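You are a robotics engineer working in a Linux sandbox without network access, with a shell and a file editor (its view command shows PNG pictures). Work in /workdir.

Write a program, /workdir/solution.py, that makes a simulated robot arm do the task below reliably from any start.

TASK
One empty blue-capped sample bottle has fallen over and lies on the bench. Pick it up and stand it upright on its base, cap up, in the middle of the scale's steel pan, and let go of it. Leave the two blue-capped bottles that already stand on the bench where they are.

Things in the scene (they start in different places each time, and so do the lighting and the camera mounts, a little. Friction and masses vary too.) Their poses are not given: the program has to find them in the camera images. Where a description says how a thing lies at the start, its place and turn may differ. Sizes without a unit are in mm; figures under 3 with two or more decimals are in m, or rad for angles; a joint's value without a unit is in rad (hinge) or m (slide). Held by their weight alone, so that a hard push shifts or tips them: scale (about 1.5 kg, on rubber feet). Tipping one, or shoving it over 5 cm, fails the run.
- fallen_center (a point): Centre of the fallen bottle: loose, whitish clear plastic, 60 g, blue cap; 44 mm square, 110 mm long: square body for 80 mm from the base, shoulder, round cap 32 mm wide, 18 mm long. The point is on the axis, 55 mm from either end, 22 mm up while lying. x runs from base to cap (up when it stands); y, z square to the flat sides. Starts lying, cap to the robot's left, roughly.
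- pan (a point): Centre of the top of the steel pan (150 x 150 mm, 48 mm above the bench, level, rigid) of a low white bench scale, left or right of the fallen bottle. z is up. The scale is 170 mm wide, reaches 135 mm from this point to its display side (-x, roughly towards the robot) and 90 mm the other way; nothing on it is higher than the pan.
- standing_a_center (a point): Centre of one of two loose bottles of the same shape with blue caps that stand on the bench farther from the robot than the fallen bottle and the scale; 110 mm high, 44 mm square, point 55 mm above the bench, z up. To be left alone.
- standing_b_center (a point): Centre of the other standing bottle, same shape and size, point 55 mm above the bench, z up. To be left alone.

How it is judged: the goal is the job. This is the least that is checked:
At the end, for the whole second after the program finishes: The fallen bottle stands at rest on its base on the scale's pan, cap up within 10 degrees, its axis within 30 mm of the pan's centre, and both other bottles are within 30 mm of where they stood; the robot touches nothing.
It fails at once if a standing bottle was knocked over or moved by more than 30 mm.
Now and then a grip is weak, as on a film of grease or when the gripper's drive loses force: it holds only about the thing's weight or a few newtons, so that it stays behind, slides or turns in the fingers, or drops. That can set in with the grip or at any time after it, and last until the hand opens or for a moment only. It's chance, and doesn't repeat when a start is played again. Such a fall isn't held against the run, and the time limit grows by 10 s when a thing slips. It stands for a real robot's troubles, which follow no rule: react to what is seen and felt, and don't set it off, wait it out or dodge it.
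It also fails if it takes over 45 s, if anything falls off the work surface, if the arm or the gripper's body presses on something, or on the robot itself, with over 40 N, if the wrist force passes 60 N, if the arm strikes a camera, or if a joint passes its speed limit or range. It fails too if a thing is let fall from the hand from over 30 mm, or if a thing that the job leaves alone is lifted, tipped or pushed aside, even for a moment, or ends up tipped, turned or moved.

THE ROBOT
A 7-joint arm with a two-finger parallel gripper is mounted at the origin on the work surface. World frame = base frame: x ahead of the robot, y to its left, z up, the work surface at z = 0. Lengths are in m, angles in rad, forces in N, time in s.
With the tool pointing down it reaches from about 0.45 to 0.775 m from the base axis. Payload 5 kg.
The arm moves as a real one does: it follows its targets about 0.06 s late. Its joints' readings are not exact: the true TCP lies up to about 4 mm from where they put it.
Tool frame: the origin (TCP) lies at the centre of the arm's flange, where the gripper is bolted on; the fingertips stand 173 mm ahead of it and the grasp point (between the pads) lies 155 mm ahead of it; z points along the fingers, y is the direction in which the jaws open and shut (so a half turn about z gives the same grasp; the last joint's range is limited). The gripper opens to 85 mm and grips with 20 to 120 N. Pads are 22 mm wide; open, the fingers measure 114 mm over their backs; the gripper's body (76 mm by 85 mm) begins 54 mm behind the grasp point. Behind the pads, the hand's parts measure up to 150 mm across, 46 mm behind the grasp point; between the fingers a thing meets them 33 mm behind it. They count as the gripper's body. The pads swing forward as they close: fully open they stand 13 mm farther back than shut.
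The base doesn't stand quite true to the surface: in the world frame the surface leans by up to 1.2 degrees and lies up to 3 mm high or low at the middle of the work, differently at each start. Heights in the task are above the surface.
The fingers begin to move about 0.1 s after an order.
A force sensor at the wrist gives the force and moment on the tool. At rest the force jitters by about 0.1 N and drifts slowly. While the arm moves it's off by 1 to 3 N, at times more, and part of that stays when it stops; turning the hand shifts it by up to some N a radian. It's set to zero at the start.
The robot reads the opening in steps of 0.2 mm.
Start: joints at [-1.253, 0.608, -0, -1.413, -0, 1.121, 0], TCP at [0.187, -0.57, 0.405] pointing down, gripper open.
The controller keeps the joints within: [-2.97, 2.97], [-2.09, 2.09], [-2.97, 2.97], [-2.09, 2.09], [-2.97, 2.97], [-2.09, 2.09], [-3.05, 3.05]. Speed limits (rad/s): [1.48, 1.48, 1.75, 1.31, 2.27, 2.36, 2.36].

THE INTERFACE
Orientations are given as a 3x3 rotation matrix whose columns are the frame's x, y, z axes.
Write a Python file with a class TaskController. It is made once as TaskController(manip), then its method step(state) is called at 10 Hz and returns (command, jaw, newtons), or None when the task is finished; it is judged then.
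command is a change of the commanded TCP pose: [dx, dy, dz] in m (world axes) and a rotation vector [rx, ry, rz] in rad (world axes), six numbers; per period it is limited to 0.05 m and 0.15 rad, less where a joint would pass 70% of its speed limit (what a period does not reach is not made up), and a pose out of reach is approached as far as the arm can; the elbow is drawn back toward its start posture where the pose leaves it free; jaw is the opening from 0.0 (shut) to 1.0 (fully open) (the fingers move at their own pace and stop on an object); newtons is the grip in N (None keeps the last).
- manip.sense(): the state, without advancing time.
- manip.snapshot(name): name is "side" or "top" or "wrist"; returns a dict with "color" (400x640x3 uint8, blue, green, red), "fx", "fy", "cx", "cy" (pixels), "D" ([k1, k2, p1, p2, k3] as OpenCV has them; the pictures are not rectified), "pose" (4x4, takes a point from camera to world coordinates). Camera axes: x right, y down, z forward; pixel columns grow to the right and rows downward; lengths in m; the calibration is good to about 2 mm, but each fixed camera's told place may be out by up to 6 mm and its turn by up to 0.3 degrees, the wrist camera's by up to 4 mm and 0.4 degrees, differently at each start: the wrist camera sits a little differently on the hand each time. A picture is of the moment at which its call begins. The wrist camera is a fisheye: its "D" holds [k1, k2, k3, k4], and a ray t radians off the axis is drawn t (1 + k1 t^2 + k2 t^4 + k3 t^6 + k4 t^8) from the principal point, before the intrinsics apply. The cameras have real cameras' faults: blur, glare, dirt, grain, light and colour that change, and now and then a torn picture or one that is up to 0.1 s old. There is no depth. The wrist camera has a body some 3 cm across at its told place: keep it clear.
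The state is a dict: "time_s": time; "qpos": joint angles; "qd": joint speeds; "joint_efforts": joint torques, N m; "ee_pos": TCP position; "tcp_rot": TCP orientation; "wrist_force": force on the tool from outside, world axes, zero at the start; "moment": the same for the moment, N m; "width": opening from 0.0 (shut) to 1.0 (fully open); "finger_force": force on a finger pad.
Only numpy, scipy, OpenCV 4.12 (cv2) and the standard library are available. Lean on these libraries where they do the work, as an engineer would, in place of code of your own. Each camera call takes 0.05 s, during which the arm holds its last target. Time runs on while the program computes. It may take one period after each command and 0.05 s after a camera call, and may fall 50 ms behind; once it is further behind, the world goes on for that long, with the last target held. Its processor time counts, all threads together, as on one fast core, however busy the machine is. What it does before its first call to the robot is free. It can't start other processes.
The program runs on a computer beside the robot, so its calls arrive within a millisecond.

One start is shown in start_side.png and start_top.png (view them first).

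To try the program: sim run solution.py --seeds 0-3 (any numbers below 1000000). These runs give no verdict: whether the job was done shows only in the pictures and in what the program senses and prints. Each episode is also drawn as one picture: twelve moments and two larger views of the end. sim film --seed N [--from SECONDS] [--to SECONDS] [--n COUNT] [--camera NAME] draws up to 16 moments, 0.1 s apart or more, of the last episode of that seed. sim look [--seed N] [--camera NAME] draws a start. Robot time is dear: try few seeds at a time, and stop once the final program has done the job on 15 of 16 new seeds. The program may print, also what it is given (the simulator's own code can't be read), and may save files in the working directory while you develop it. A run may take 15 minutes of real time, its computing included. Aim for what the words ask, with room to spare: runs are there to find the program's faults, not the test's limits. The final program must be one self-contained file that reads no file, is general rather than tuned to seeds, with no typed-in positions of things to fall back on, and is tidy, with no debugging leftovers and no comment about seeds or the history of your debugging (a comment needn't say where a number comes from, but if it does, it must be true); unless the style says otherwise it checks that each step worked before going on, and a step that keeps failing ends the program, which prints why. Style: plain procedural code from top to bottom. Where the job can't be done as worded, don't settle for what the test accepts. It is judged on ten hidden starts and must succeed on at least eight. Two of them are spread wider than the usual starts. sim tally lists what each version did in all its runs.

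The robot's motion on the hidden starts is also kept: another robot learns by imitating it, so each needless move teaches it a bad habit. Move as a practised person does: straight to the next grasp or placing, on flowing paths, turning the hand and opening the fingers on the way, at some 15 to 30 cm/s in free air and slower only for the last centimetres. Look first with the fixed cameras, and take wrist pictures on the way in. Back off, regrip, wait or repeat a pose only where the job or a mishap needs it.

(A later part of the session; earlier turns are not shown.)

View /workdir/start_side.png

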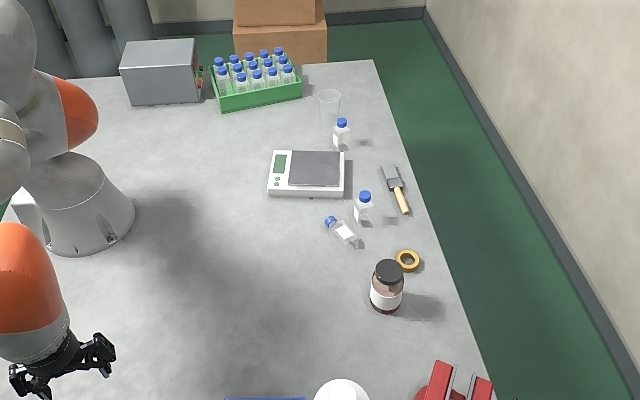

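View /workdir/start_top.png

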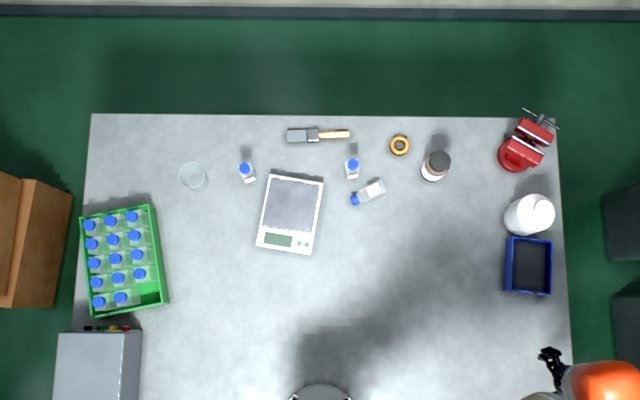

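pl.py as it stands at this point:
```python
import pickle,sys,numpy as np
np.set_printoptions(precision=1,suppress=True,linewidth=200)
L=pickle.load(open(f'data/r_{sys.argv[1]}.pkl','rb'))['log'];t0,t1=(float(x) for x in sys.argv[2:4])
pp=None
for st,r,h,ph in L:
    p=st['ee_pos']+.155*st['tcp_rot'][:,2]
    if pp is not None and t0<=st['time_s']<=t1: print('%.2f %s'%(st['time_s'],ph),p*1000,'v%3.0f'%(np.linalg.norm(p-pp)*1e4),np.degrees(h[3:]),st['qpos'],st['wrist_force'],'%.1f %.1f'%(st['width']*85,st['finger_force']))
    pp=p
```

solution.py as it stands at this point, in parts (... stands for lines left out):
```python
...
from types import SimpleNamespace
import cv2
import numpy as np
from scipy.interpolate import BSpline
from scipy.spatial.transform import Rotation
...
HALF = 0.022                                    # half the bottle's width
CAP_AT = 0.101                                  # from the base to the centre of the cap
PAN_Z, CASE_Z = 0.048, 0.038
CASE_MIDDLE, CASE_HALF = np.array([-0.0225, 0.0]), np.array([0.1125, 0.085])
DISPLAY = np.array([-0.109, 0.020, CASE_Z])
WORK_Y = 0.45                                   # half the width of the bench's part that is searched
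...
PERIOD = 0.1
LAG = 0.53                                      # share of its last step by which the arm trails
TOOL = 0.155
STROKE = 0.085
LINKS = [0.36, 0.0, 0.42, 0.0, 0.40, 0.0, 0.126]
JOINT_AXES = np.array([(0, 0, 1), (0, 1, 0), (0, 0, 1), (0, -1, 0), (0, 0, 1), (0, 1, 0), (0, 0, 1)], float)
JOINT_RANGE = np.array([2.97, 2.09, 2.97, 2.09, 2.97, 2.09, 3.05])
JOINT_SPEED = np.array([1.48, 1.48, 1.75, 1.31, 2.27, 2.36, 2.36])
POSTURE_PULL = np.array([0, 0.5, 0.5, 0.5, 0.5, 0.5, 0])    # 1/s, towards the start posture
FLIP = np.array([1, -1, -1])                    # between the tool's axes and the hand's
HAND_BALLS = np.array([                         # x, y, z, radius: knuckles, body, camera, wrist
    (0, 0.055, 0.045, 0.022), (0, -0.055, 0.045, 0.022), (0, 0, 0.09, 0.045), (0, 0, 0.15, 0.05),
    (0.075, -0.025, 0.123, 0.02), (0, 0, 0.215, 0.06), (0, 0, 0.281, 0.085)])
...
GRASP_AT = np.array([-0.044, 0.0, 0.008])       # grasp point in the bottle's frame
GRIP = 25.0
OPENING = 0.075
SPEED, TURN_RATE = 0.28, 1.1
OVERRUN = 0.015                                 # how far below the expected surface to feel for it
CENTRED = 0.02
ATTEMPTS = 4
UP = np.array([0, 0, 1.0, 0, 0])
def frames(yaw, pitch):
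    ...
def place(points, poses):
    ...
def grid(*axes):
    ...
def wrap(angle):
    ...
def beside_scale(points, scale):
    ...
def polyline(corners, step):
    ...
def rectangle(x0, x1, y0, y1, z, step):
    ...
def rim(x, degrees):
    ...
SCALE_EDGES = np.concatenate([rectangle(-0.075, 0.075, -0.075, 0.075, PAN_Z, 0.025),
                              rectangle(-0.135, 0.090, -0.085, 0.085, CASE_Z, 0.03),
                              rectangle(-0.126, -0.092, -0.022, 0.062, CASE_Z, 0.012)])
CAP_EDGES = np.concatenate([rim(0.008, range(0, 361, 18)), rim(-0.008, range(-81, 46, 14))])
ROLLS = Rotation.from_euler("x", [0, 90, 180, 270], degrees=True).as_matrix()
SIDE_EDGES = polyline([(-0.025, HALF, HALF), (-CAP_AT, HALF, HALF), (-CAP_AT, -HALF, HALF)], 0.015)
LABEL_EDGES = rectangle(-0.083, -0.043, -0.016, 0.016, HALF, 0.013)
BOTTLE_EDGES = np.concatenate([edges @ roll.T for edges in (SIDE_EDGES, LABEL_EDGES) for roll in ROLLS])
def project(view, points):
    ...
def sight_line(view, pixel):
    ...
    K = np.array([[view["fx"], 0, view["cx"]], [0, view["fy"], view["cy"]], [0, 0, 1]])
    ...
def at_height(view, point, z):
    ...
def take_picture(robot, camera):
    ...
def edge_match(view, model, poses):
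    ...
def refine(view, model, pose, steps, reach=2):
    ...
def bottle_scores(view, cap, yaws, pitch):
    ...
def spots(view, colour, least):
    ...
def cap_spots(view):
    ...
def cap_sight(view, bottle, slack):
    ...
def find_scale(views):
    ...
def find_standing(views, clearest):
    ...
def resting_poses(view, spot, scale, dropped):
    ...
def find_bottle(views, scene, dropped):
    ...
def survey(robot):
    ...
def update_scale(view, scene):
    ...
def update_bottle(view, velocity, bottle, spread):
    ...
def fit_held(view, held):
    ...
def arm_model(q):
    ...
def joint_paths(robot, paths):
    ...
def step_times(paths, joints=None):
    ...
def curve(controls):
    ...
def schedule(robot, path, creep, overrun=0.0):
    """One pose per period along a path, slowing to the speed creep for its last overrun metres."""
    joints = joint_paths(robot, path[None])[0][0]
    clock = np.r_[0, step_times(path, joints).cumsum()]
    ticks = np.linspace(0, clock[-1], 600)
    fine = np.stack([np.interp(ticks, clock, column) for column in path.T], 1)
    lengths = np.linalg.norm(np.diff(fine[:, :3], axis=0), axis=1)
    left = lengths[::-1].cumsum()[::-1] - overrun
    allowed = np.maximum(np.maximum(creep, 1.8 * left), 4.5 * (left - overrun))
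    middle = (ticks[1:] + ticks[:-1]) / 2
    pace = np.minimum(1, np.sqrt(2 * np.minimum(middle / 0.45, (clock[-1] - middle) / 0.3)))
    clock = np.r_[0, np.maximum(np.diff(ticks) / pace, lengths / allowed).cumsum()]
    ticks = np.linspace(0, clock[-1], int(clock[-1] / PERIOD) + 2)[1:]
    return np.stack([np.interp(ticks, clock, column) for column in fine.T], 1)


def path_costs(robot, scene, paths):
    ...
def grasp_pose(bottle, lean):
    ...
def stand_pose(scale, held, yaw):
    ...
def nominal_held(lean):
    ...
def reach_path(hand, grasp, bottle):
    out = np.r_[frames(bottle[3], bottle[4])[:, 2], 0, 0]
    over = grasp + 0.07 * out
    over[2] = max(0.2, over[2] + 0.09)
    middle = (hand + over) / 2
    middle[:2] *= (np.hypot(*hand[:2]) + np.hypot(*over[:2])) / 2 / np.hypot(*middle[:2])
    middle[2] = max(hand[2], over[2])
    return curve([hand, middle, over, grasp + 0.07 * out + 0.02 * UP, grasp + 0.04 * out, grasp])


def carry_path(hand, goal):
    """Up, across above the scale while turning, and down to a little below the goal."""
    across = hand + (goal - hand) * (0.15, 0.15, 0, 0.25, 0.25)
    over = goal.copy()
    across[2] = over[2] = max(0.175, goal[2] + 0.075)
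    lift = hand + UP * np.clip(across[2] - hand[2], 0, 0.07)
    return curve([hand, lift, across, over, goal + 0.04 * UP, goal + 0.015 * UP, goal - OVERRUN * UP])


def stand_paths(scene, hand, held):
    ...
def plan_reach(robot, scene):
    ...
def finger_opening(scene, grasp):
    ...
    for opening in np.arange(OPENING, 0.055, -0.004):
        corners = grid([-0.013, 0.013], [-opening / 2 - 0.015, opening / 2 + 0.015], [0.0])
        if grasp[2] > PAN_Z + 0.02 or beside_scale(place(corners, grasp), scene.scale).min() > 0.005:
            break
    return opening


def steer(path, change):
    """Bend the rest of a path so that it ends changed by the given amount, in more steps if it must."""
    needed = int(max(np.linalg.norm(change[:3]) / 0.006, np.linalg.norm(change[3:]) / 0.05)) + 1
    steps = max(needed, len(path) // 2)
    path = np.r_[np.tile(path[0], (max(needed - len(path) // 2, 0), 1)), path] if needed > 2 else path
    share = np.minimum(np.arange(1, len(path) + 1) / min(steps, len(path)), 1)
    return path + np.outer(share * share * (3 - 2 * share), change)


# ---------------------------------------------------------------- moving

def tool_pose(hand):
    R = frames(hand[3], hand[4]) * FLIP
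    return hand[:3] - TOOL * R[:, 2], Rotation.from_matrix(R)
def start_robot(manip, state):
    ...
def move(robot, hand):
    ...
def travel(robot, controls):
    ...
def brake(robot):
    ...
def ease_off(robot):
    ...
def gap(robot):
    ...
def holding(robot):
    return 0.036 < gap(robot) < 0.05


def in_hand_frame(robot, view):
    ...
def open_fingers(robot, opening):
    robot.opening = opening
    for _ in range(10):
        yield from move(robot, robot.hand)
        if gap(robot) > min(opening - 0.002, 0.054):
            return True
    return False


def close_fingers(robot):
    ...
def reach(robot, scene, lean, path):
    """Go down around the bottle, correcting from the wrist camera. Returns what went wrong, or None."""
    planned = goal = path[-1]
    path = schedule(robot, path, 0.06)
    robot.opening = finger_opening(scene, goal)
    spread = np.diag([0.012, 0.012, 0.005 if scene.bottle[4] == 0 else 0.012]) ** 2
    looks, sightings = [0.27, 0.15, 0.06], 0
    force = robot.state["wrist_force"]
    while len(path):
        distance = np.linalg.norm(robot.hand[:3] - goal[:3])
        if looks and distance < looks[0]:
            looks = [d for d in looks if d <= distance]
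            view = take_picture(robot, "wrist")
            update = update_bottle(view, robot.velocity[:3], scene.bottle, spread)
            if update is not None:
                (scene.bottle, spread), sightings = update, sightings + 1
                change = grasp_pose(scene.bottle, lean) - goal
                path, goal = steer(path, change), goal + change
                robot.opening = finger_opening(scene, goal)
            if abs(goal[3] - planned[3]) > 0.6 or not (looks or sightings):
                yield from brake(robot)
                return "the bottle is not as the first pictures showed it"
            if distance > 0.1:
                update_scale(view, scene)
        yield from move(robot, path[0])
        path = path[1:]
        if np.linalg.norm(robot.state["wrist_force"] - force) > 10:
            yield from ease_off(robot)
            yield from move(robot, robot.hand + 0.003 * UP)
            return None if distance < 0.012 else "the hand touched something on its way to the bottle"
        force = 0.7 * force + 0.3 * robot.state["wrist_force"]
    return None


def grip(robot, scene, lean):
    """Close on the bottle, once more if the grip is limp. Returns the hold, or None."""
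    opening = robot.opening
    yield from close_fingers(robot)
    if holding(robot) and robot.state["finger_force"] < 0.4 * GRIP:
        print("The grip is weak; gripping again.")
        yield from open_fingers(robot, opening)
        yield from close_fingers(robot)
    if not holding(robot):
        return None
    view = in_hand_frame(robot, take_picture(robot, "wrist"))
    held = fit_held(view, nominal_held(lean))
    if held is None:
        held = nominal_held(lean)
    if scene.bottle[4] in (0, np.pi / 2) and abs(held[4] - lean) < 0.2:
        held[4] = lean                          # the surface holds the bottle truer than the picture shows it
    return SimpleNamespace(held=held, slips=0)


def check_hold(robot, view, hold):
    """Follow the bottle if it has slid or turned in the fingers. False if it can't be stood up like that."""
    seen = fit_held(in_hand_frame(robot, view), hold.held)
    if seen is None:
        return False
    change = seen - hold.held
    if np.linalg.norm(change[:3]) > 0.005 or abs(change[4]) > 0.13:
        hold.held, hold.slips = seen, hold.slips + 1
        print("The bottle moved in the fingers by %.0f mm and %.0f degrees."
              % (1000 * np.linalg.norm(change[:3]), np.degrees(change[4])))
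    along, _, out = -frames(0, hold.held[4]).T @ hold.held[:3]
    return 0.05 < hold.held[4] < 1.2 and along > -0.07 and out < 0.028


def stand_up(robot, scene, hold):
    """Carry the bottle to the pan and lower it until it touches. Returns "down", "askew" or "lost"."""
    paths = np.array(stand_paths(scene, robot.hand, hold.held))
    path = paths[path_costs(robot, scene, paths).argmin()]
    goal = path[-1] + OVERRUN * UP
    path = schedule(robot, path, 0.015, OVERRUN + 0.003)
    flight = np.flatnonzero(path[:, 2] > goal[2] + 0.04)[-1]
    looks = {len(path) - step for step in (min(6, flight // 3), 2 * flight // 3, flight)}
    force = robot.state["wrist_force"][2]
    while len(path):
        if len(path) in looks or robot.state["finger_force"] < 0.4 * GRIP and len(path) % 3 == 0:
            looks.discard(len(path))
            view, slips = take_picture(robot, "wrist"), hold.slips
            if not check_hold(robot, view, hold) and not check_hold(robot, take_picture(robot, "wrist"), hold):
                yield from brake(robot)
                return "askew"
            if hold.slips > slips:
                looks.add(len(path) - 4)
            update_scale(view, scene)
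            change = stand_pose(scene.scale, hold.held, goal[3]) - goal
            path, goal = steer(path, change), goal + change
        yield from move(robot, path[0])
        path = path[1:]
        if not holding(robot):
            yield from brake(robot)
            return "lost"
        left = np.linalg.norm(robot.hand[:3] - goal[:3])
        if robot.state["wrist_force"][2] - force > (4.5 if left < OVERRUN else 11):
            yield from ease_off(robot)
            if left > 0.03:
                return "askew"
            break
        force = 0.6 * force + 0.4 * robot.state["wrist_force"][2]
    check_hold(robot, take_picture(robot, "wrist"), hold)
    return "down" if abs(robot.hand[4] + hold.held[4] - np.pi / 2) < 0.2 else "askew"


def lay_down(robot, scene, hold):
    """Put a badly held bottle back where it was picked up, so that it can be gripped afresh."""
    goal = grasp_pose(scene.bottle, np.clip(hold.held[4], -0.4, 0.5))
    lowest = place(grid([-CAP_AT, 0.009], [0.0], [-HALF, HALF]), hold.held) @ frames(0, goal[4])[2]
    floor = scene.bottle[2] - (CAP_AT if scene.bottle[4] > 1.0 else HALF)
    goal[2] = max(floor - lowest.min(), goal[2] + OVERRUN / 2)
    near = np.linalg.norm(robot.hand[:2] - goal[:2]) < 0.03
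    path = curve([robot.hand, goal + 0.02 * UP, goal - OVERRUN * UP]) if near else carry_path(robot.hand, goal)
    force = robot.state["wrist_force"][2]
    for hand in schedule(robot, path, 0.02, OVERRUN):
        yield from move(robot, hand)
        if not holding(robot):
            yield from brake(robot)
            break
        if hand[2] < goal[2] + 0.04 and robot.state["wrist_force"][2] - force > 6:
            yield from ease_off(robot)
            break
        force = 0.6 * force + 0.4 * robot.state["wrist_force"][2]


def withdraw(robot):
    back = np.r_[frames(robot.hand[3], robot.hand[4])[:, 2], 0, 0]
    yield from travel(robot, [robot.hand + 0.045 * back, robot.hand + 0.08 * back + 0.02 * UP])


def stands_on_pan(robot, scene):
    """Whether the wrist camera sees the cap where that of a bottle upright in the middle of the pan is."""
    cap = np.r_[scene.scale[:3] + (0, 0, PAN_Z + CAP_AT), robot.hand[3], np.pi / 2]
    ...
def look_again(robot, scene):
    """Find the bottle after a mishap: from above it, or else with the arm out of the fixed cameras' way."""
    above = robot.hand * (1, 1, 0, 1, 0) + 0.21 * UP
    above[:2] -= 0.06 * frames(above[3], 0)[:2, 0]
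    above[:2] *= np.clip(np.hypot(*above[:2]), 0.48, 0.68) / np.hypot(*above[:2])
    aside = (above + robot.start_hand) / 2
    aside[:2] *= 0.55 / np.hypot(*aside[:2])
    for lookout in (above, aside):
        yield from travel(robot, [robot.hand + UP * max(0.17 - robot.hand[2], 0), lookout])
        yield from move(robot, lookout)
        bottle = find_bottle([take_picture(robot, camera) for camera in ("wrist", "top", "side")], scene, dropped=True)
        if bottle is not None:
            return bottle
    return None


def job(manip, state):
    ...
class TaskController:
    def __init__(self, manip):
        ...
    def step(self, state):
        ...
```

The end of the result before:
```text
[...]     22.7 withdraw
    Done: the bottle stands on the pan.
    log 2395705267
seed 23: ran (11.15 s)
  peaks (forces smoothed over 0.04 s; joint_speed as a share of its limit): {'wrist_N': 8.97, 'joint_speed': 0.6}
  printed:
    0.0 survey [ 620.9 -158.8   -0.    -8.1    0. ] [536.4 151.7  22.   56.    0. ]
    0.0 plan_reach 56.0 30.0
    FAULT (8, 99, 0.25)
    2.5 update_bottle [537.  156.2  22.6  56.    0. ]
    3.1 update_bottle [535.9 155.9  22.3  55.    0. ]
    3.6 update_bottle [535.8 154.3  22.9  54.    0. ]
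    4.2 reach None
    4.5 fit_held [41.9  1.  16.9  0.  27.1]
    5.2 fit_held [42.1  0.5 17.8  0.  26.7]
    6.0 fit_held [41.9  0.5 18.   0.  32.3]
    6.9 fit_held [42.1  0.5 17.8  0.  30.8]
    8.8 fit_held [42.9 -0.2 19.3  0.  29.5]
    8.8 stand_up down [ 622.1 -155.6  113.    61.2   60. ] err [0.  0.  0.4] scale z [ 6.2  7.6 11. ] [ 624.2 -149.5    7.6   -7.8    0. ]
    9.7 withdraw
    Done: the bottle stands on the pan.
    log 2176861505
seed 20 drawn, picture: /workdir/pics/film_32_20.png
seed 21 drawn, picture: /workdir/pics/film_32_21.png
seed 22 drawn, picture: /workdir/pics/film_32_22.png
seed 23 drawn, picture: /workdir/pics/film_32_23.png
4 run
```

```bash
cd /workdir; sim film --seed 22 --from 6.6 --to 12 --n 12 --camera top; sim film --seed 21 --from 4.8 --to 7.5 --n 8 --camera wrist;  python3 pl.py 2086145115 4.7 7.5; python3 pl.py 2086145115 14.2 16.5
```

View /workdir/pics/film_32_20.png

View /workdir/pics/film_32_22.png

```text
picture: /workdir/pics/part_0_22.png
picture: /workdir/pics/part_1_21.png
4.75 reach [600.3 169.2  30.5] v  1 [ 44. -30.] [ 0.3  1.3  0.1 -0.8 -0.3  1.5 -0.3] [-3.3 -0.4  0.7] 47.5 0.0
4.85 stand_up [600.3 169.2  30.5] v  1 [ 44.1 -29.9] [ 0.3  1.3  0.1 -0.8 -0.3  1.5 -0.3] [-2.6 -0.4  3.7] 43.6 25.8
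5.00 stand_up [600.1 169.1  32.3] v 17 [ 44.2 -29.7] [ 0.3  1.3  0.1 -0.8 -0.3  1.5 -0.3] [-3.2 -0.9 -0.2] 43.6 25.4
5.10 stand_up [600.  168.8  39.3] v 70 [ 44.2 -29.6] [ 0.3  1.3  0.1 -0.8 -0.2  1.5 -0.3] [-2.6  0.1  0.3] 46.6 0.0
5.30 lay_down [600.  168.5  47.7] v 84 [ 44.2 -29.6] [ 0.3  1.3  0.1 -0.8 -0.2  1.5 -0.3] [-3.1 -1.1 -0.7] 46.6 0.0
5.40 lay_down [600.1 168.5  52.1] v 44 [ 44.2 -29.5] [ 0.3  1.3  0.  -0.8 -0.2  1.5 -0.3] [-3.3 -0.4  1.5] 46.6 0.0
5.50 lay_down [600.  168.6  57.1] v 50 [ 44.2 -29.4] [ 0.3  1.2  0.  -0.8 -0.2  1.5 -0.3] [-3.5 -0.1  0. ] 46.6 0.0
5.60 lay_down [600.1 168.7  63.7] v 67 [ 44.2 -29.3] [ 0.3  1.2  0.  -0.8 -0.2  1.6 -0.3] [-3.1 -1.   0.6] 46.6 0.0
5.70 lay_down [600.1 168.7  68.4] v 47 [ 44.1 -29.3] [ 0.4  1.2  0.  -0.8 -0.2  1.6 -0.3] [-3.1 -0.5  0.8] 46.6 0.0
5.80 lay_down [600.1 168.7  72. ] v 36 [ 44.1 -29.2] [ 0.4  1.2  0.  -0.8 -0.2  1.6 -0.3] [-2.6 -1.3  0.6] 46.6 0.0
5.90 lay_down [600.1 168.7  75.2] v 31 [ 44.1 -29.2] [ 0.4  1.2  0.  -0.8 -0.2  1.6 -0.4] [-3.1 -1.   0.2] 46.6 0.0
6.00 lay_down [600.1 168.8  77.7] v 26 [ 44.1 -29.1] [ 0.4  1.2  0.  -0.8 -0.2  1.6 -0.4] [-3.1 -1.   0.7] 46.6 0.0
6.10 lay_down [600.1 168.8  79.9] v 22 [ 44.1 -29.1] [ 0.4  1.2  0.  -0.8 -0.2  1.6 -0.4] [-3.3 -0.5  0.9] 46.6 0.0
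6.20 lay_down [600.1 168.8  81.8] v 19 [ 44.1 -29.1] [ 0.4  1.2  0.  -0.8 -0.2  1.6 -0.4] [-3.5 -0.5  0.5] 46.6 0.0
6.30 lay_down [600.1 168.8  83.8] v 19 [ 44.1 -29. ] [ 0.4  1.2 -0.  -0.9 -0.2  1.6 -0.4] [-3.5 -0.8  0.2] 46.6 0.0
6.40 lay_down [600.1 168.9  85.8] v 20 [ 44.1 -29. ] [ 0.4  1.2 -0.  -0.9 -0.2  1.6 -0.4] [-3.5 -0.7  0.1] 46.6 0.0
6.50 lay_down [600.1 168.9  87.7] v 19 [ 44.1 -28.9] [ 0.4  1.2 -0.  -0.9 -0.2  1.6 -0.4] [-3.1 -0.8  0.5] 46.6 0.0
6.60 lay_down [600.2 169.   89.7] v 20 [ 44.  -28.9] [ 0.4  1.2 -0.  -0.9 -0.2  1.6 -0.4] [-2.8 -0.3  0.6] 46.6 0.0
6.70 lay_down [600.2 169.   91.6] v 19 [ 44.  -28.7] [ 0.4  1.2 -0.  -0.9 -0.2  1.6 -0.4] [-3.2 -0.9  0.9] 46.6 0.0
6.80 lay_down [600.2 169.1  93.2] v 15 [ 44.  -28.7] [ 0.4  1.2 -0.  -0.9 -0.2  1.6 -0.4] [-3.4 -0.8  0.7] 46.6 0.0
6.90 lay_down [600.3 169.1  92.9] v  3 [ 44.  -28.7] [ 0.4  1.2 -0.  -0.9 -0.2  1.6 -0.4] [-3.  -0.5  0.6] 46.6 0.0
7.00 lay_down [600.2 169.1  90.8] v 20 [ 44.  -28.7] [ 0.4  1.2 -0.  -0.9 -0.2  1.6 -0.4] [-3.  -0.3  0.2] 46.6 0.0
7.10 lay_down [600.2 169.1  88.8] v 20 [ 44.  -28.7] [ 0.4  1.2 -0.  -0.9 -0.2  1.6 -0.4] [-2.9 -1.1  0.4] 46.6 0.0
7.20 lay_down [600.2 169.2  86.9] v 20 [ 44.  -28.6] [ 0.4  1.2 -0.  -0.9 -0.2  1.6 -0.4] [-2.6 -0.4  0.5] 46.6 0.0
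7.30 lay_down [600.2 169.2  85. ] v 19 [ 44.  -28.6] [ 0.4  1.2 -0.  -0.9 -0.2  1.6 -0.4] [-2.4 -0.9 -0.3] 46.6 0.0
7.40 lay_down [600.2 169.2  83.1] v 19 [ 44.  -28.6] [ 0.4  1.2 -0.  -0.9 -0.2  1.6 -0.4] [-2.4 -1.2  0.8] 46.6 0.0
7.50 lay_down [600.2 169.2  82. ] v 11 [ 44.  -28.6] [ 0.4  1.2 -0.  -0.9 -0.2  1.6 -0.4] [-2.8 -1.   0.4] 46.6 0.0
14.30 stand_up [493.3 -95.9 163.5] v154 [99.4 68. ] [-0.9  1.1  0.5 -1.3  0.4  1.5 -2.4] [-3.4  1.5  2.7] 43.5 25.4
14.40 stand_up [491.7 -99.5 152.3] v118 [99.4 68. ] [-0.9  1.2  0.5 -1.3  0.4  1.6 -2.4] [-3.1  0.6 -0.4] 43.5 25.4
14.50 stand_up [491.6 -99.5 144.7] v 77 [99.4 68. ] [-0.9  1.2  0.5 -1.3  0.4  1.6 -2.4] [-2.3  1.5  0.6] 43.5 25.4
14.60 stand_up [491.8 -99.5 139.4] v 53 [99.4 68. ] [-0.9  1.2  0.5 -1.3  0.4  1.6 -2.4] [-2.5  1.5  0.4] 43.5 25.4
14.70 stand_up [491.8 -99.5 135.1] v 43 [99.4 68. ] [-0.9  1.2  0.5 -1.3  0.4  1.5 -2.4] [-3.   1.1  0.5] 43.5 25.4
14.80 stand_up [491.8 -99.6 131.4] v 37 [99.4 68. ] [-0.9  1.2  0.5 -1.3  0.4  1.5 -2.4] [-2.9  1.1  0.7] 43.5 25.4
14.90 stand_up [491.9 -99.6 128.4] v 30 [99.4 68. ] [-0.9  1.2  0.5 -1.3  0.4  1.5 -2.4] [-3.4  1.4  0.6] 43.5 25.4
15.00 stand_up [491.9 -99.6 125.9] v 26 [99.4 68. ] [-0.9  1.2  0.5 -1.3  0.4  1.5 -2.4] [-2.6  1.   0.6] 43.5 25.4
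15.10 stand_up [491.8 -99.5 123.7] v 21 [99.4 68. ] [-0.9  1.2  0.5 -1.3  0.4  1.5 -2.4] [-2.9  1.3  0.6] 43.5 25.4
15.20 stand_up [491.8 -99.5 122. ] v 17 [99.4 68. ] [-0.9  1.2  0.5 -1.3  0.4  1.5 -2.4] [-3.1  1.2  0.4] 43.5 25.4
15.30 stand_up [491.8 -99.6 120.5] v 15 [99.4 68. ] [-0.9  1.2  0.5 -1.3  0.4  1.5 -2.4] [-2.2  1.3  0.2] 43.5 25.4
15.40 stand_up [491.8 -99.6 118.9] v 15 [99.4 68. ] [-0.9  1.2  0.5 -1.3  0.4  1.5 -2.4] [-2.4  0.8  0.5] 43.5 25.4
15.50 stand_up [491.8 -99.6 117.4] v 15 [99.4 68. ] [-0.9  1.2  0.5 -1.3  0.4  1.5 -2.4] [-2.7  1.1  0.9] 43.5 25.4
15.60 stand_up [491.9 -99.6 116. ] v 15 [99.4 68. ] [-0.9  1.2  0.5 -1.3  0.4  1.5 -2.4] [-2.6  0.7  0.4] 43.5 25.4
15.70 stand_up [491.9 -99.6 114.6] v 14 [99.4 68. ] [-0.9  1.2  0.4 -1.3  0.4  1.5 -2.4] [-1.8  0.4  3.9] 43.5 25.5
15.80 stand_up [491.8 -99.5 113.1] v 15 [99.4 68. ] [-0.8  1.2  0.4 -1.3  0.4  1.5 -2.4] [-2.2  0.7  4. ] 43.5 25.4
15.90 stand_up [491.8 -99.6 111.5] v 16 [99.4 68. ] [-0.8  1.2  0.4 -1.3  0.4  1.5 -2.4] [-2.1  0.7  3.5] 43.5 25.4
16.00 stand_up [491.8 -99.6 109.9] v 16 [99.4 68. ] [-0.8  1.2  0.4 -1.3  0.4  1.5 -2.4] [-2.1  0.6  3.4] 43.5 25.4
16.10 stand_up [491.9 -99.6 108.5] v 14 [99.4 68. ] [-0.8  1.2  0.4 -1.3  0.4  1.5 -2.4] [-2.   0.6  3.6] 43.5 25.4
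16.20 stand_up [491.9 -99.5 107.2] v 13 [99.4 68. ] [-0.8  1.2  0.4 -1.3  0.4  1.5 -2.4] [-0.9 -1.2 17.5] 43.5 26.3
16.30 stand_up [491.8 -99.4 107.3] v  2 [99.4 68. ] [-0.8  1.2  0.4 -1.3  0.4  1.5 -2.4] [-1.9  0.8 12.3] 43.5 25.9
16.45 stand_up [491.8 -99.4 107.4] v  1 [99.4 68. ] [-0.8  1.2  0.4 -1.3  0.4  1.5 -2.4] [-1.6  2.4  9.8] 43.5 25.5
```

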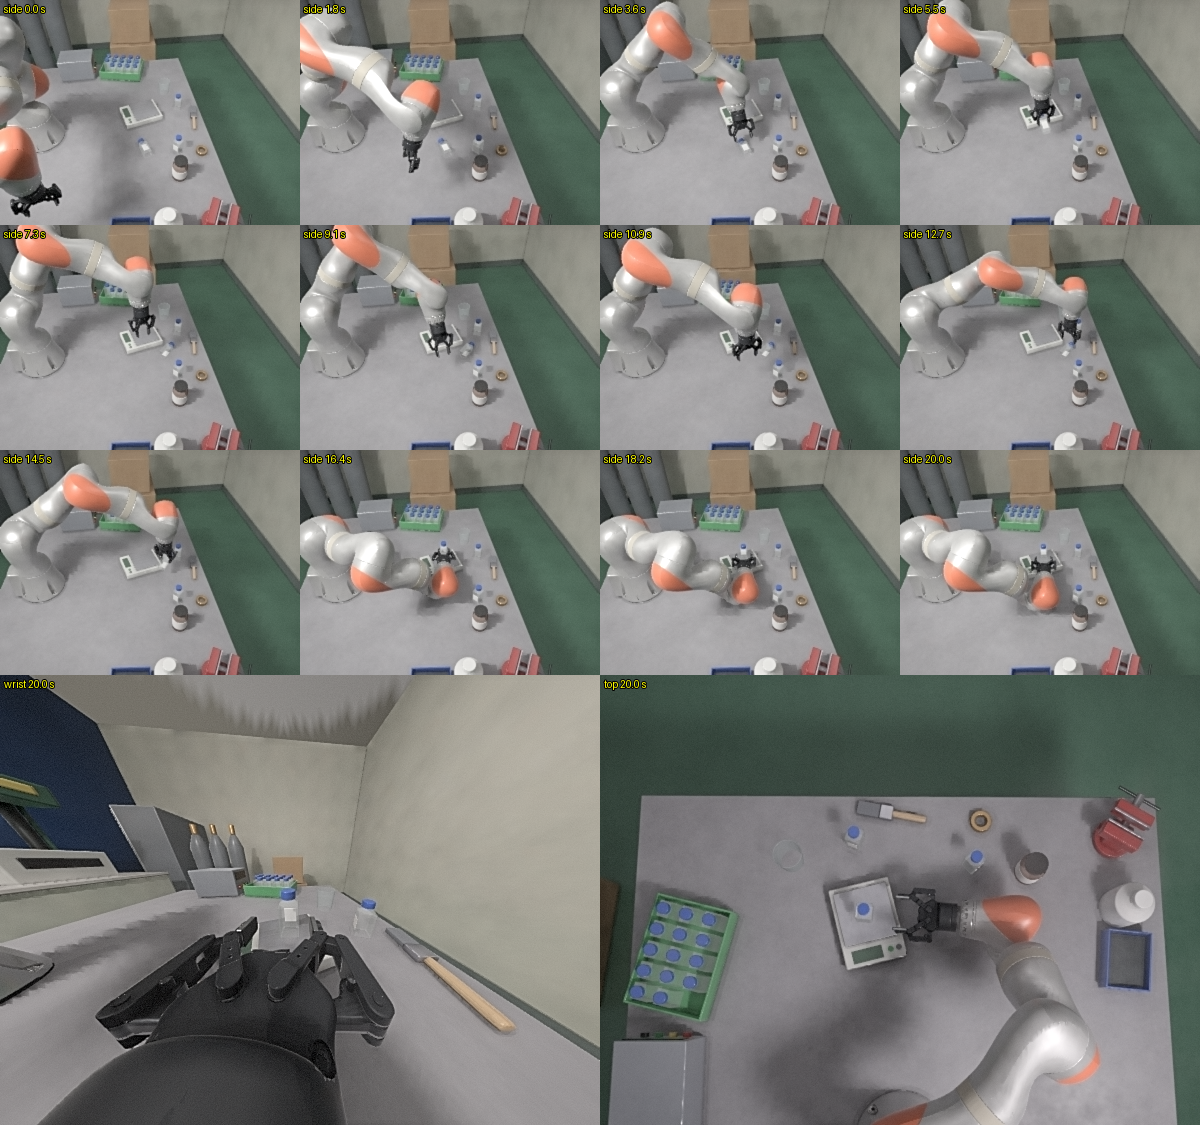

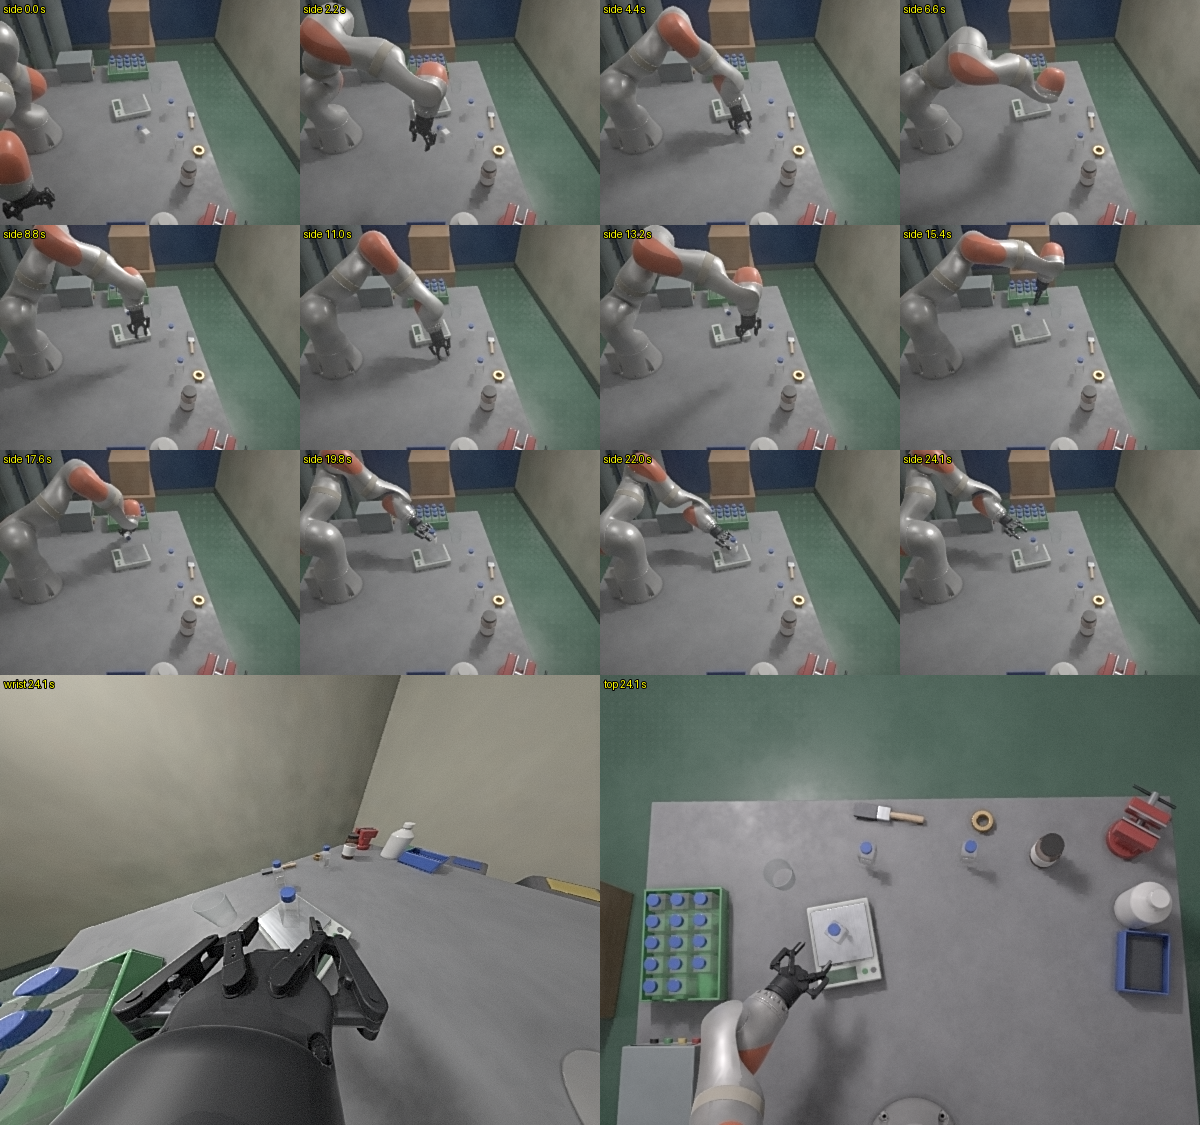

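```bash
cd /workdir; python3 - <<'E'
s=open('solution.py').read()
def rep(a,b):
    global s
    assert s.count(a)==1,a
    s=s.replace(a,b)
def repf(name,new):
    global s
    i=s.index('def %s('%name);j=s.index('\n\n\n',i)
    s=s[:i]+new.strip('\n')+s[j:]
repf('fit_held','''
def grasp_on_bottle(held):
    """Where the grasp point is in the frame of the held bottle, for one pose or an array of them."""
    return -np.einsum("...ij,...i->...j", frames(0, held[..., 4]), held[..., :3])


def fit_held(view, held):
    """The bottle's pose in the hand from its cap's rims, in a view posed in the hand's frame; or None."""
    pose, score = refine(view, CAP_EDGES, held, (0.001, 0.001, 0.0015, 0, 0.04), 1)
    sight = cap_sight(view, held, 0.04)
    if sight is not None:
        eye, direction = sight
        trials = grid(np.arange(0.075, 0.17, 0.004), [-0.0015, 0, 0.0015], np.arange(-0.5, 1.3, 0.1))
        poses = np.c_[eye + trials[:, :1] * direction + trials[:, 1:2] * (1, 0, 0), 0 * trials[:, 0], trials[:, 2]]
        between_pads = np.abs(grasp_on_bottle(poses)[:, 2] - 0.012) < 0.022
        start = poses[(edge_match(view, CAP_EDGES, poses).mean(1) + between_pads).argmax()]
        moved, moved_score = refine(view, CAP_EDGES, start, (0.001, 0.001, 0.0015, 0, 0.04))
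        if moved_score > 1.15 * score:
            pose, score = moved, moved_score
    return pose if score > 0.35 else None
''')
repf('steer','''
def steer(path, change):
    """Bend the rest of a path so that it ends changed by the given amount, pausing it if time is short."""
    needed = int(max(np.linalg.norm(change[:3]) / 0.007, np.linalg.norm(change[3:]) / 0.05)) + 1
    if needed > 2:
        path = np.r_[np.tile(path[0], (max(needed - len(path) // 6, 0), 1)), path]
    share = np.minimum(np.arange(1, len(path) + 1) / min(max(needed, 4), len(path)), 1)
    return path + np.outer(share * share * (3 - 2 * share), change)
''')
rep('''    over[2] = max(0.2, over[2] + 0.09)
''','''    if np.linalg.norm(hand[:2] - over[:2]) < 0.07 and abs(hand[3] - grasp[3]) < 0.5:
        return curve([hand, over, grasp + 0.04 * out, grasp])
    over[2] = max(0.2, over[2] + 0.09)
''')
rep("max(0.175, goal[2] + 0.075)","max(0.165, goal[2] + 0.06)")
rep('''    return 0.036 < gap(robot) < 0.05
''','''    """Whether the fingers are as far apart as the bottle's flat sides."""
    return 0.038 < gap(robot) < 0.05


def empty_handed(robot):
    return gap(robot) < 0.012 or robot.state["finger_force"] < 0.05
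''')
rep('''    held = fit_held(view, nominal_held(lean))
    if held is None:
        held = nominal_held(lean)
''','''    seen = fit_held(view, nominal_held(lean))
    held = nominal_held(lean) if seen is None else seen
''')
rep("held=held, slips=0)","held=held, visible=seen is not None, slips=0)")
rep('''    if seen is None:
        return False
    change''','''    if seen is None:
        return not hold.visible
    change''')
rep('''    along, _, out = -frames(0, hold.held[4]).T @ hold.held[:3]
    return 0.05 < hold.held[4] < 1.2 and along > -0.07 and out < 0.028''','''    along, _, out = grasp_on_bottle(hold.held)
    return 0.0 < hold.held[4] < 1.2 and along > -0.07 and out < 0.028 and hold.slips < 5''')
rep('''Returns "down", "askew" or "lost"."""''','''False if the hold fails on the way."""''')
rep('''                yield from brake(robot)
                return "askew"''','''                return False''')
rep('''            yield from brake(robot)
            return "lost"''','''            return False''')
rep('''            if left > 0.03:
                return "askew"''','''            if left > 0.03:
                return False''')
rep('''    return "down" if abs(robot.hand[4] + hold.held[4] - np.pi / 2) < 0.2 else "askew"''','''    return abs(robot.hand[4] + hold.held[4] - np.pi / 2) < 0.2''')
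repf('lay_down','''
def lay_down(robot, scene, hold):
    """If the bottle is still in the fingers, put it back by touch where it was picked up."""
    yield from brake(robot)
    yield from close_fingers(robot)
    goal = grasp_pose(scene.bottle, np.clip(hold.held[4], -0.4, 0.5))
    above = goal + 0.1 * UP                     # high enough however the bottle hangs
    if np.linalg.norm(robot.hand[:2] - goal[:2]) < 0.03 and robot.hand[2] < above[2]:
        above = robot.hand
        controls = [above, above + (goal[2] - above[2]) * UP]
    else:
        controls = [robot.hand, robot.hand + 0.04 * UP, above + 0.05 * UP, above, goal + 0.05 * UP, goal]
    force = robot.state["wrist_force"][2]
    for hand in schedule(robot, curve(controls), 0.025, above[2] - goal[2], 8.0):
        if empty_handed(robot):
            break
        yield from move(robot, hand)
        if hand[2] < above[2] and robot.state["wrist_force"][2] - force > 6:
            yield from ease_off(robot)
            break
        force = 0.6 * force + 0.4 * robot.state["wrist_force"][2]
    yield from brake(robot)
''')
s=s.replace("above[2] - goal[2], 8.0)","above[2] - goal[2])")
rep("4.5 * (left - overrun))","4.5 * (left - min(overrun, OVERRUN)))")
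rep('''    for lookout in (above, aside):
        yield from travel(robot, [robot.hand + UP * max(0.17 - robot.hand[2], 0), lookout])
''','''    close_by = [robot.hand + UP * max(0.11 - robot.hand[2], 0.005)] if robot.hand[4] < 0 else []
    for lookout in (*close_by, above, aside):
        rise = max(min(lookout[2], 0.17) - robot.hand[2], 0)
        yield from travel(robot, [robot.hand + rise * UP, lookout])
''')
rep('''"""Find the bottle after a mishap: from above it, or else with the arm out of the fixed cameras' way."""''','''"""Find the bottle after a mishap, backing off further each time that the pictures don't show it."""''')
i=s.index('def job(');j=s.index('class TaskController')
s=s[:i]+'''def attempt(robot, scene, lean, path):
    """One try at the job, ending with the fingers open. Returns what went wrong, or None."""
    trouble = yield from reach(robot, scene, lean, path)
    if trouble:
        return trouble
    opening = robot.opening
    hold = yield from grip(robot, scene, lean)
    if hold is None:
        trouble = "the fingers did not close on the bottle's sides"
    elif not (yield from stand_up(robot, scene, hold)):
        trouble = "the bottle slipped on its way to the pan"
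        yield from lay_down(robot, scene, hold)
    if not (yield from open_fingers(robot, opening if trouble else OPENING)):
        return "the fingers did not open"
    if trouble:
        return trouble
    yield from withdraw(robot)
    if stands_on_pan(robot, scene) or stands_on_pan(robot, scene):
        return None
    return "the wrist camera does not show the bottle standing on the pan"


def job(manip, state):
    robot = start_robot(manip, state)
    scene = survey(robot) or survey(robot) or survey(robot)
    if scene is None:
        print("Giving up: the fixed cameras don't show the scale and all three bottles.")
        return
    for _ in range(ATTEMPTS):
        plan = plan_reach(robot, scene)
        if plan is None:
            print("Giving up: there is no safe way to grip the bottle where it lies.")
            return
        scene.bottle, lean, path = plan
        trouble = yield from attempt(robot, scene, lean, path)
        if trouble is None:
            break
        print("Looking again: %s." % trouble)
        scene.bottle = yield from look_again(robot, scene)
        if scene.bottle is None:
            print("Giving up: the cameras don't show the bottle any more.")
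            return
        if scene.bottle[2] > PAN_Z + 0.09 and np.linalg.norm(scene.bottle[:2] - scene.scale[:2]) < CENTRED:
            break
    else:
        print("Giving up after %d attempts: %s." % (ATTEMPTS, trouble))
        return
    print("Done: the bottle stands on the pan.")


'''+s[j:]
open('solution.py','w').write(s)
E
cat > t3.py <<'E'
from solution import *
import pickle
np.set_printoptions(precision=2,suppress=True,linewidth=200)
st=pickle.load(open('data/s0.pkl','rb'))['state'];rng=np.random.default_rng(0);R=[]
box=np.r_[grid(np.linspace(-.101,-.021,5),[-.022,0,.022],[-.022,.022]),grid([.009],[-.016,.016],[-.016,.016])]
while len(R)<150:
    r=start_robot(None,st);c=np.array([rng.uniform(.42,.68),rng.uniform(-.26,.26),.022]);y=np.radians(90+rng.uniform(-75,75))
    b=np.r_[c+.046*frames(y,0)[:,0],y,0];sc=np.array([rng.uniform(.38,.66),np.clip(c[1]+rng.choice([-1,1])*rng.uniform(.17,.46),-.33,.33),0,rng.uniform(-.35,.35),0])
    if beside_scale(place(box,b),sc).min()<.02 or np.hypot(*c[:2])<.45 or np.hypot(*sc[:2])<.44:continue
    stn=[np.array([rng.uniform(.72,.85),yy,.101]) for yy in(rng.uniform(-.16,0),rng.uniform(.08,.23))]
    if min(np.linalg.norm(s[:2]-c[:2]) for s in stn)<.13 or beside_scale(np.array(stn),sc).min()<.04:continue
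    S=SimpleNamespace(bottle=b,scale=sc,standing=stn);p=plan_reach(r,S)
    if p is None: print('none',c,np.degrees(y),sc);R.append([0]*8);continue
    b,lean,path=p;J,m=joint_paths(r,path[None]);T1=len(schedule(r,path,.06));r.hand=path[-1];r.state=dict(st,qpos=J[0,-1])
    P=np.array(stand_paths(S,r.hand,nominal_held(lean)));co=path_costs(r,S,P);q=P[co.argmin()];J2,m2=joint_paths(r,q[None]);T2=len(schedule(r,q,.015,.018))
    pts=place(place(box,nominal_held(lean)),q);cl=np.maximum(beside_scale(pts,sc),pts[...,2]-.048).min(1);moving=np.linalg.norm(q[:,:2]-q[-1,:2],axis=1)>.006
    A=np.r_[path,q];balls=place(HAND_BALLS[:,:3],A)
    g=min((np.hypot(np.linalg.norm(balls[...,:2]-s[:2],axis=-1),np.maximum(balls[...,2]-.09,0))-.031-HAND_BALLS[:,3]).min() for s in stn)
    row=[np.degrees(lean),T1,T2,max(m[0],m2[0])*1000,(JOINT_RANGE-np.abs(np.r_[J[0],J2[0]])).min(),cl[moving].min()*1000,g*1000,np.degrees(q[-1,3]-np.arctan2(sc[1],sc[0]))];R.append(row)
    if row[3]>6 or row[4]<.1 or row[5]<15 or row[6]<15 or T1+T2>105: print(np.array(row),c[:2],np.degrees(y).round(),sc[:2])
print(np.percentile(R,[0,5,50,95,100],axis=0))
E
python3 t3.py
```

```text
[ 30.    41.    46.     8.85   0.47  35.79 147.56 110.  ] [0.6  0.08] 118.0 [ 0.49 -0.13]
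[30.   38.   45.    6.92  0.29 49.87 37.85 75.  ] [ 0.66 -0.07] 101.0 [0.47 0.19]
[22.   40.   45.    9.32  0.46 42.29 84.67 75.  ] [0.54 0.13] 90.0 [0.53 0.33]
[ 22.    47.    53.    13.12   0.17  48.28 169.59  75.  ] [0.61 0.22] 160.0 [ 0.38 -0.23]
[  30.     41.     56.     10.53    0.18   49.87   70.5  -105.  ] [0.53 0.17] 16.0 [ 0.48 -0.19]
[ 22.    41.    45.     6.63   0.07  49.87 163.56  75.  ] [0.46 0.09] 122.0 [0.43 0.33]
[22.   43.   45.    6.12  0.18 49.87 85.13 90.  ] [0.54 0.  ] 133.0 [0.41 0.33]
[30.   42.   52.    8.4   0.49 49.87 81.4  45.  ] [0.67 0.  ] 128.0 [ 0.64 -0.33]
[30.   44.   45.    7.92  0.3  49.87 94.13 90.  ] [0.6  0.04] 139.0 [0.53 0.33]
[30.   37.   49.    7.36  0.3  47.87 43.96 75.  ] [0.53 0.05] 34.0 [ 0.58 -0.18]
[22.   34.   50.    6.58  0.28 49.16 36.5  45.  ] [ 0.6  -0.09] 41.0 [ 0.57 -0.33]
[14.   43.   45.    9.53  0.2  21.14 49.78 90.  ] [0.46 0.2 ] 133.0 [0.54 0.33]
[ 22.    38.    51.     3.26   0.02  42.17 268.19  45.  ] [ 0.44 -0.13] 101.0 [ 0.49 -0.33]
[ 14.    46.    54.     7.61   0.15  48.28 150.05  60.  ] [0.5  0.11] 150.0 [ 0.48 -0.3 ]
[ 22.    44.    49.     9.01   0.14  49.87 249.06  90.  ] [0.46 0.18] 138.0 [ 0.49 -0.12]
[ 30.    44.    49.    12.91   0.33  47.84 139.52  75.  ] [0.5  0.26] 55.0 [0.61 0.03]
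[ 30.    43.    45.     8.41   0.29  49.87 172.62  90.  ] [0.56 0.09] 129.0 [0.41 0.33]
[ 30.    35.    46.     6.36   0.17  49.87 114.95  60.  ] [ 0.56 -0.02] 58.0 [0.44 0.33]
[ 30.    35.    47.     6.37   0.21  49.87 111.03  75.  ] [ 0.55 -0.01] 54.0 [0.42 0.33]
[  6.    43.    44.     4.68   0.05  45.95  99.12 110.  ] [0.45 0.  ] 137.0 [0.44 0.19]
[ 30.    38.    46.     8.08   0.24  49.87 133.99  60.  ] [0.58 0.05] 66.0 [0.46 0.33]
[ 30.    41.    51.    10.78   0.3   40.98 141.42  75.  ] [0.53 0.18] 27.0 [ 0.63 -0.07]
[30.   40.   45.    9.65  0.63 49.87 36.36 60.  ] [0.67 0.05] 92.0 [0.61 0.33]
[ 30.    44.    46.    12.09   0.57  49.16  79.19 110.  ] [0.68 0.14] 140.0 [ 0.45 -0.07]
[30.   37.   50.    6.34  0.23 47.87 86.36 45.  ] [ 0.65 -0.1 ] 91.0 [ 0.55 -0.31]
[ 30.    41.    46.     8.89   0.48  37.01  84.81 110.  ] [0.6  0.08] 118.0 [ 0.54 -0.12]
[ 22.    39.    45.     4.45   0.03  49.87 140.43  75.  ] [ 0.45 -0.04] 109.0 [0.49 0.2 ]
[30.   41.   47.   10.43  0.42 49.86 22.79 60.  ] [0.59 0.13] 40.0 [0.57 0.33]
[30.   43.   50.    9.05  0.22 49.87 30.08 75.  ] [0.65 0.05] 133.0 [ 0.43 -0.21]
[ 30.    41.    53.    10.62   0.19  48.28 157.29  90.  ] [0.57 0.15] 65.0 [ 0.45 -0.23]
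[30.   38.   57.    8.38  0.14 48.28 64.27 60.  ] [0.65 0.01] 38.0 [ 0.44 -0.33]
[ 30.    41.    52.    10.71   0.24  49.87  75.71 -80.  ] [0.53 0.18] 17.0 [ 0.58 -0.11]
[ 30.    45.    45.    14.68   0.56  49.86 146.26  90.  ] [0.66 0.23] 135.0 [0.41 0.33]
[ 30.    40.    54.     9.31   0.06  48.28 176.84 110.  ] [0.45 0.18] 54.0 [ 0.45 -0.21]
[ 30.    43.    48.    12.26   0.33  49.86 116.49  75.  ] [0.61 0.18] 63.0 [0.42 0.33]
[30.   41.   48.   10.23  0.28 38.55 37.26 75.  ] [0.45 0.21] 76.0 [ 0.61 -0.02]
[ 22.    39.    45.     8.24   0.31  41.65 149.31  75.  ] [0.47 0.14] 87.0 [0.53 0.33]
[ 30.    42.    52.    11.16   0.25  49.87  72.58 -80.  ] [0.55 0.18] 16.0 [ 0.57 -0.09]
[22.   43.   44.   12.    0.55 39.72 58.27 90.  ] [0.63 0.17] 130.0 [0.45 0.33]
[ 30.    41.    49.     9.76   0.51  49.87 105.68  60.  ] [0.61 0.11] 117.0 [ 0.62 -0.23]
[ 6.   43.   47.    2.78  0.07 48.28 10.26 75.  ] [ 0.44 -0.13] 136.0 [0.62 0.27]
[ 30.    37.    51.     6.7    0.27  48.28 177.38  45.  ] [0.51 0.04] 91.0 [ 0.56 -0.33]
[30.   40.   53.   10.3   0.27 48.28 85.38 45.  ] [0.62 0.11] 66.0 [ 0.56 -0.33]
[ 6.   43.   45.    3.1   0.06 49.87 60.62 90.  ] [ 0.45 -0.11] 134.0 [0.46 0.26]
[ 30.    42.    54.    11.7    0.25  45.77  35.52 110.  ] [0.57 0.19] 27.0 [ 0.49 -0.03]
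[ 30.    42.    51.    11.68   0.28  49.86  41.16 110.  ] [0.58 0.18] 59.0 [ 0.45 -0.07]
[ 30.    37.    51.     7.32   0.27  48.28 135.04  45.  ] [0.56 0.04] 93.0 [ 0.55 -0.33]
[14.   36.   51.    7.45  0.24 49.87 27.83 90.  ] [ 0.63 -0.03] 21.0 [0.43 0.24]
[ 30.    45.    52.     6.59   0.26  42.17 122.01  60.  ] [ 0.63 -0.05] 144.0 [ 0.51 -0.26]
[14.   34.   48.    6.33  0.33 43.67 86.24 75.  ] [ 0.63 -0.13] 24.0 [0.55 0.08]
[ 30.    41.    53.    10.75   0.2   48.28 133.48  90.  ] [0.6  0.14] 75.0 [ 0.41 -0.27]
[30.   48.   48.    9.79  0.32 49.87 50.78 75.  ] [0.64 0.1 ] 162.0 [0.59 0.33]
[ 30.    43.    53.    11.95   0.19  48.28 214.02  75.  ] [0.56 0.21] 120.0 [ 0.44 -0.24]
[22.   43.   45.   12.44  0.57 26.67 31.14 60.  ] [0.65 0.16] 63.0 [0.64 0.33]
[ 30.    38.    51.     8.28   0.18  49.87 160.81  60.  ] [0.52 0.1 ] 63.0 [ 0.53 -0.26]
[ 30.    42.    47.    11.62   0.52  49.86  77.6  110.  ] [0.6  0.17] 97.0 [ 0.56 -0.1 ]
[22.   38.   53.    8.32  0.19 49.87 25.65 60.  ] [0.58 0.05] 31.0 [ 0.55 -0.28]
[ 14.    43.    53.     5.46   0.02  48.28 156.86  45.  ] [0.46 0.04] 131.0 [ 0.62 -0.33]
[22.   35.   51.    6.3   0.4  49.87 50.2  75.  ] [ 0.68 -0.13] 21.0 [0.56 0.15]
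[30.   40.   45.   10.24  0.38 49.05 93.4  60.  ] [0.62 0.11] 70.0 [0.52 0.33]
[ 14.    45.    45.     7.1    0.15  49.16  56.21 110.  ] [0.51 0.09] 150.0 [0.45 0.33]
[ 30.    45.    52.    15.25   0.47  48.28  76.78 110.  ] [0.64 0.24] 81.0 [ 0.49 -0.13]
[ 22.    42.    50.     6.97   0.12  49.87 191.6   75.  ] [0.49 0.08] 129.0 [ 0.42 -0.23]
[14.   45.   44.   14.72  0.51 38.69 94.5  75.  ] [0.64 0.23] 112.0 [0.48 0.33]
[ 22.    29.    50.     7.2    0.19  18.68 176.98  45.  ] [ 0.46 -0.16] 17.0 [ 0.57 -0.33]
[22.   41.   44.   10.85  0.42 38.69 89.36 75.  ] [0.58 0.16] 102.0 [0.44 0.33]
[  14.     33.     47.      4.21   -0.03   49.16  107.56 -105.  ] [ 0.46 -0.11] 163.0 [ 0.39 -0.32]
[ 14.    47.    56.     6.46   0.14  49.87 194.19  45.  ] [0.52 0.05] 163.0 [ 0.58 -0.29]
[22.   38.   51.    8.21  0.26 45.28 42.49 90.  ] [0.61 0.03] 19.0 [0.48 0.2 ]
[22.   40.   45.    9.96  0.53 39.01 99.27 60.  ] [0.57 0.14] 86.0 [0.63 0.33]
[30.   35.   51.    6.22  0.14 49.87 79.6  75.  ] [0.47 0.04] 24.0 [ 0.54 -0.26]
[30.   38.   51.    8.62  0.37 49.87 49.43 45.  ] [0.62 0.04] 27.0 [ 0.65 -0.28]
[30.   38.   52.    7.84  0.15 49.87 61.68 75.  ] [0.53 0.07] 39.0 [ 0.49 -0.24]
[22.   32.   51.    6.74  0.17 47.87 24.22 75.  ] [ 0.54 -0.12] 20.0 [ 0.44 -0.33]
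[ 30.    41.    53.     9.82   0.18  48.28 139.6   45.  ] [0.49 0.18] 48.0 [ 0.61 -0.28]
[ 30.    41.    48.     7.3    0.13  37.01 178.95  75.  ] [0.45 0.11] 116.0 [ 0.51 -0.07]
[ 30.    39.    49.     6.34   0.14  48.2  255.81  75.  ] [0.45 0.07] 101.0 [ 0.48 -0.17]
[ 22.    39.    45.     8.19   0.21  33.76 175.84  75.  ] [0.48 0.13] 92.0 [0.39 0.33]
[ 30.    45.    47.    10.66   0.22  49.86 151.66 110.  ] [0.51 0.2 ] 146.0 [ 0.49 -0.07]
[ 30.    40.    48.     6.83   0.35  31.82 160.67  60.  ] [ 0.6  -0.02] 112.0 [ 0.57 -0.2 ]
[ 22.    44.    54.    13.31   0.35  48.28  27.1  -80.  ] [0.57 0.23] 22.0 [ 0.65 -0.19]
[ 30.    37.    49.     7.23   0.39  49.87 110.5   45.  ] [0.53 0.04] 75.0 [ 0.63 -0.29]
[[   6.     29.     44.      2.78   -0.03   18.68   10.26 -105.  ]
 [  14.     31.45   45.      3.41    0.07   33.99   28.84   45.  ]
 [  30.     39.     48.      6.05    0.25   49.16  104.22   75.  ]
 [  30.     46.     54.     12.18    0.53   49.87  196.03  110.  ]
 [  30.     48.     57.     15.25    0.64   49.87  268.19  110.  ]]
```

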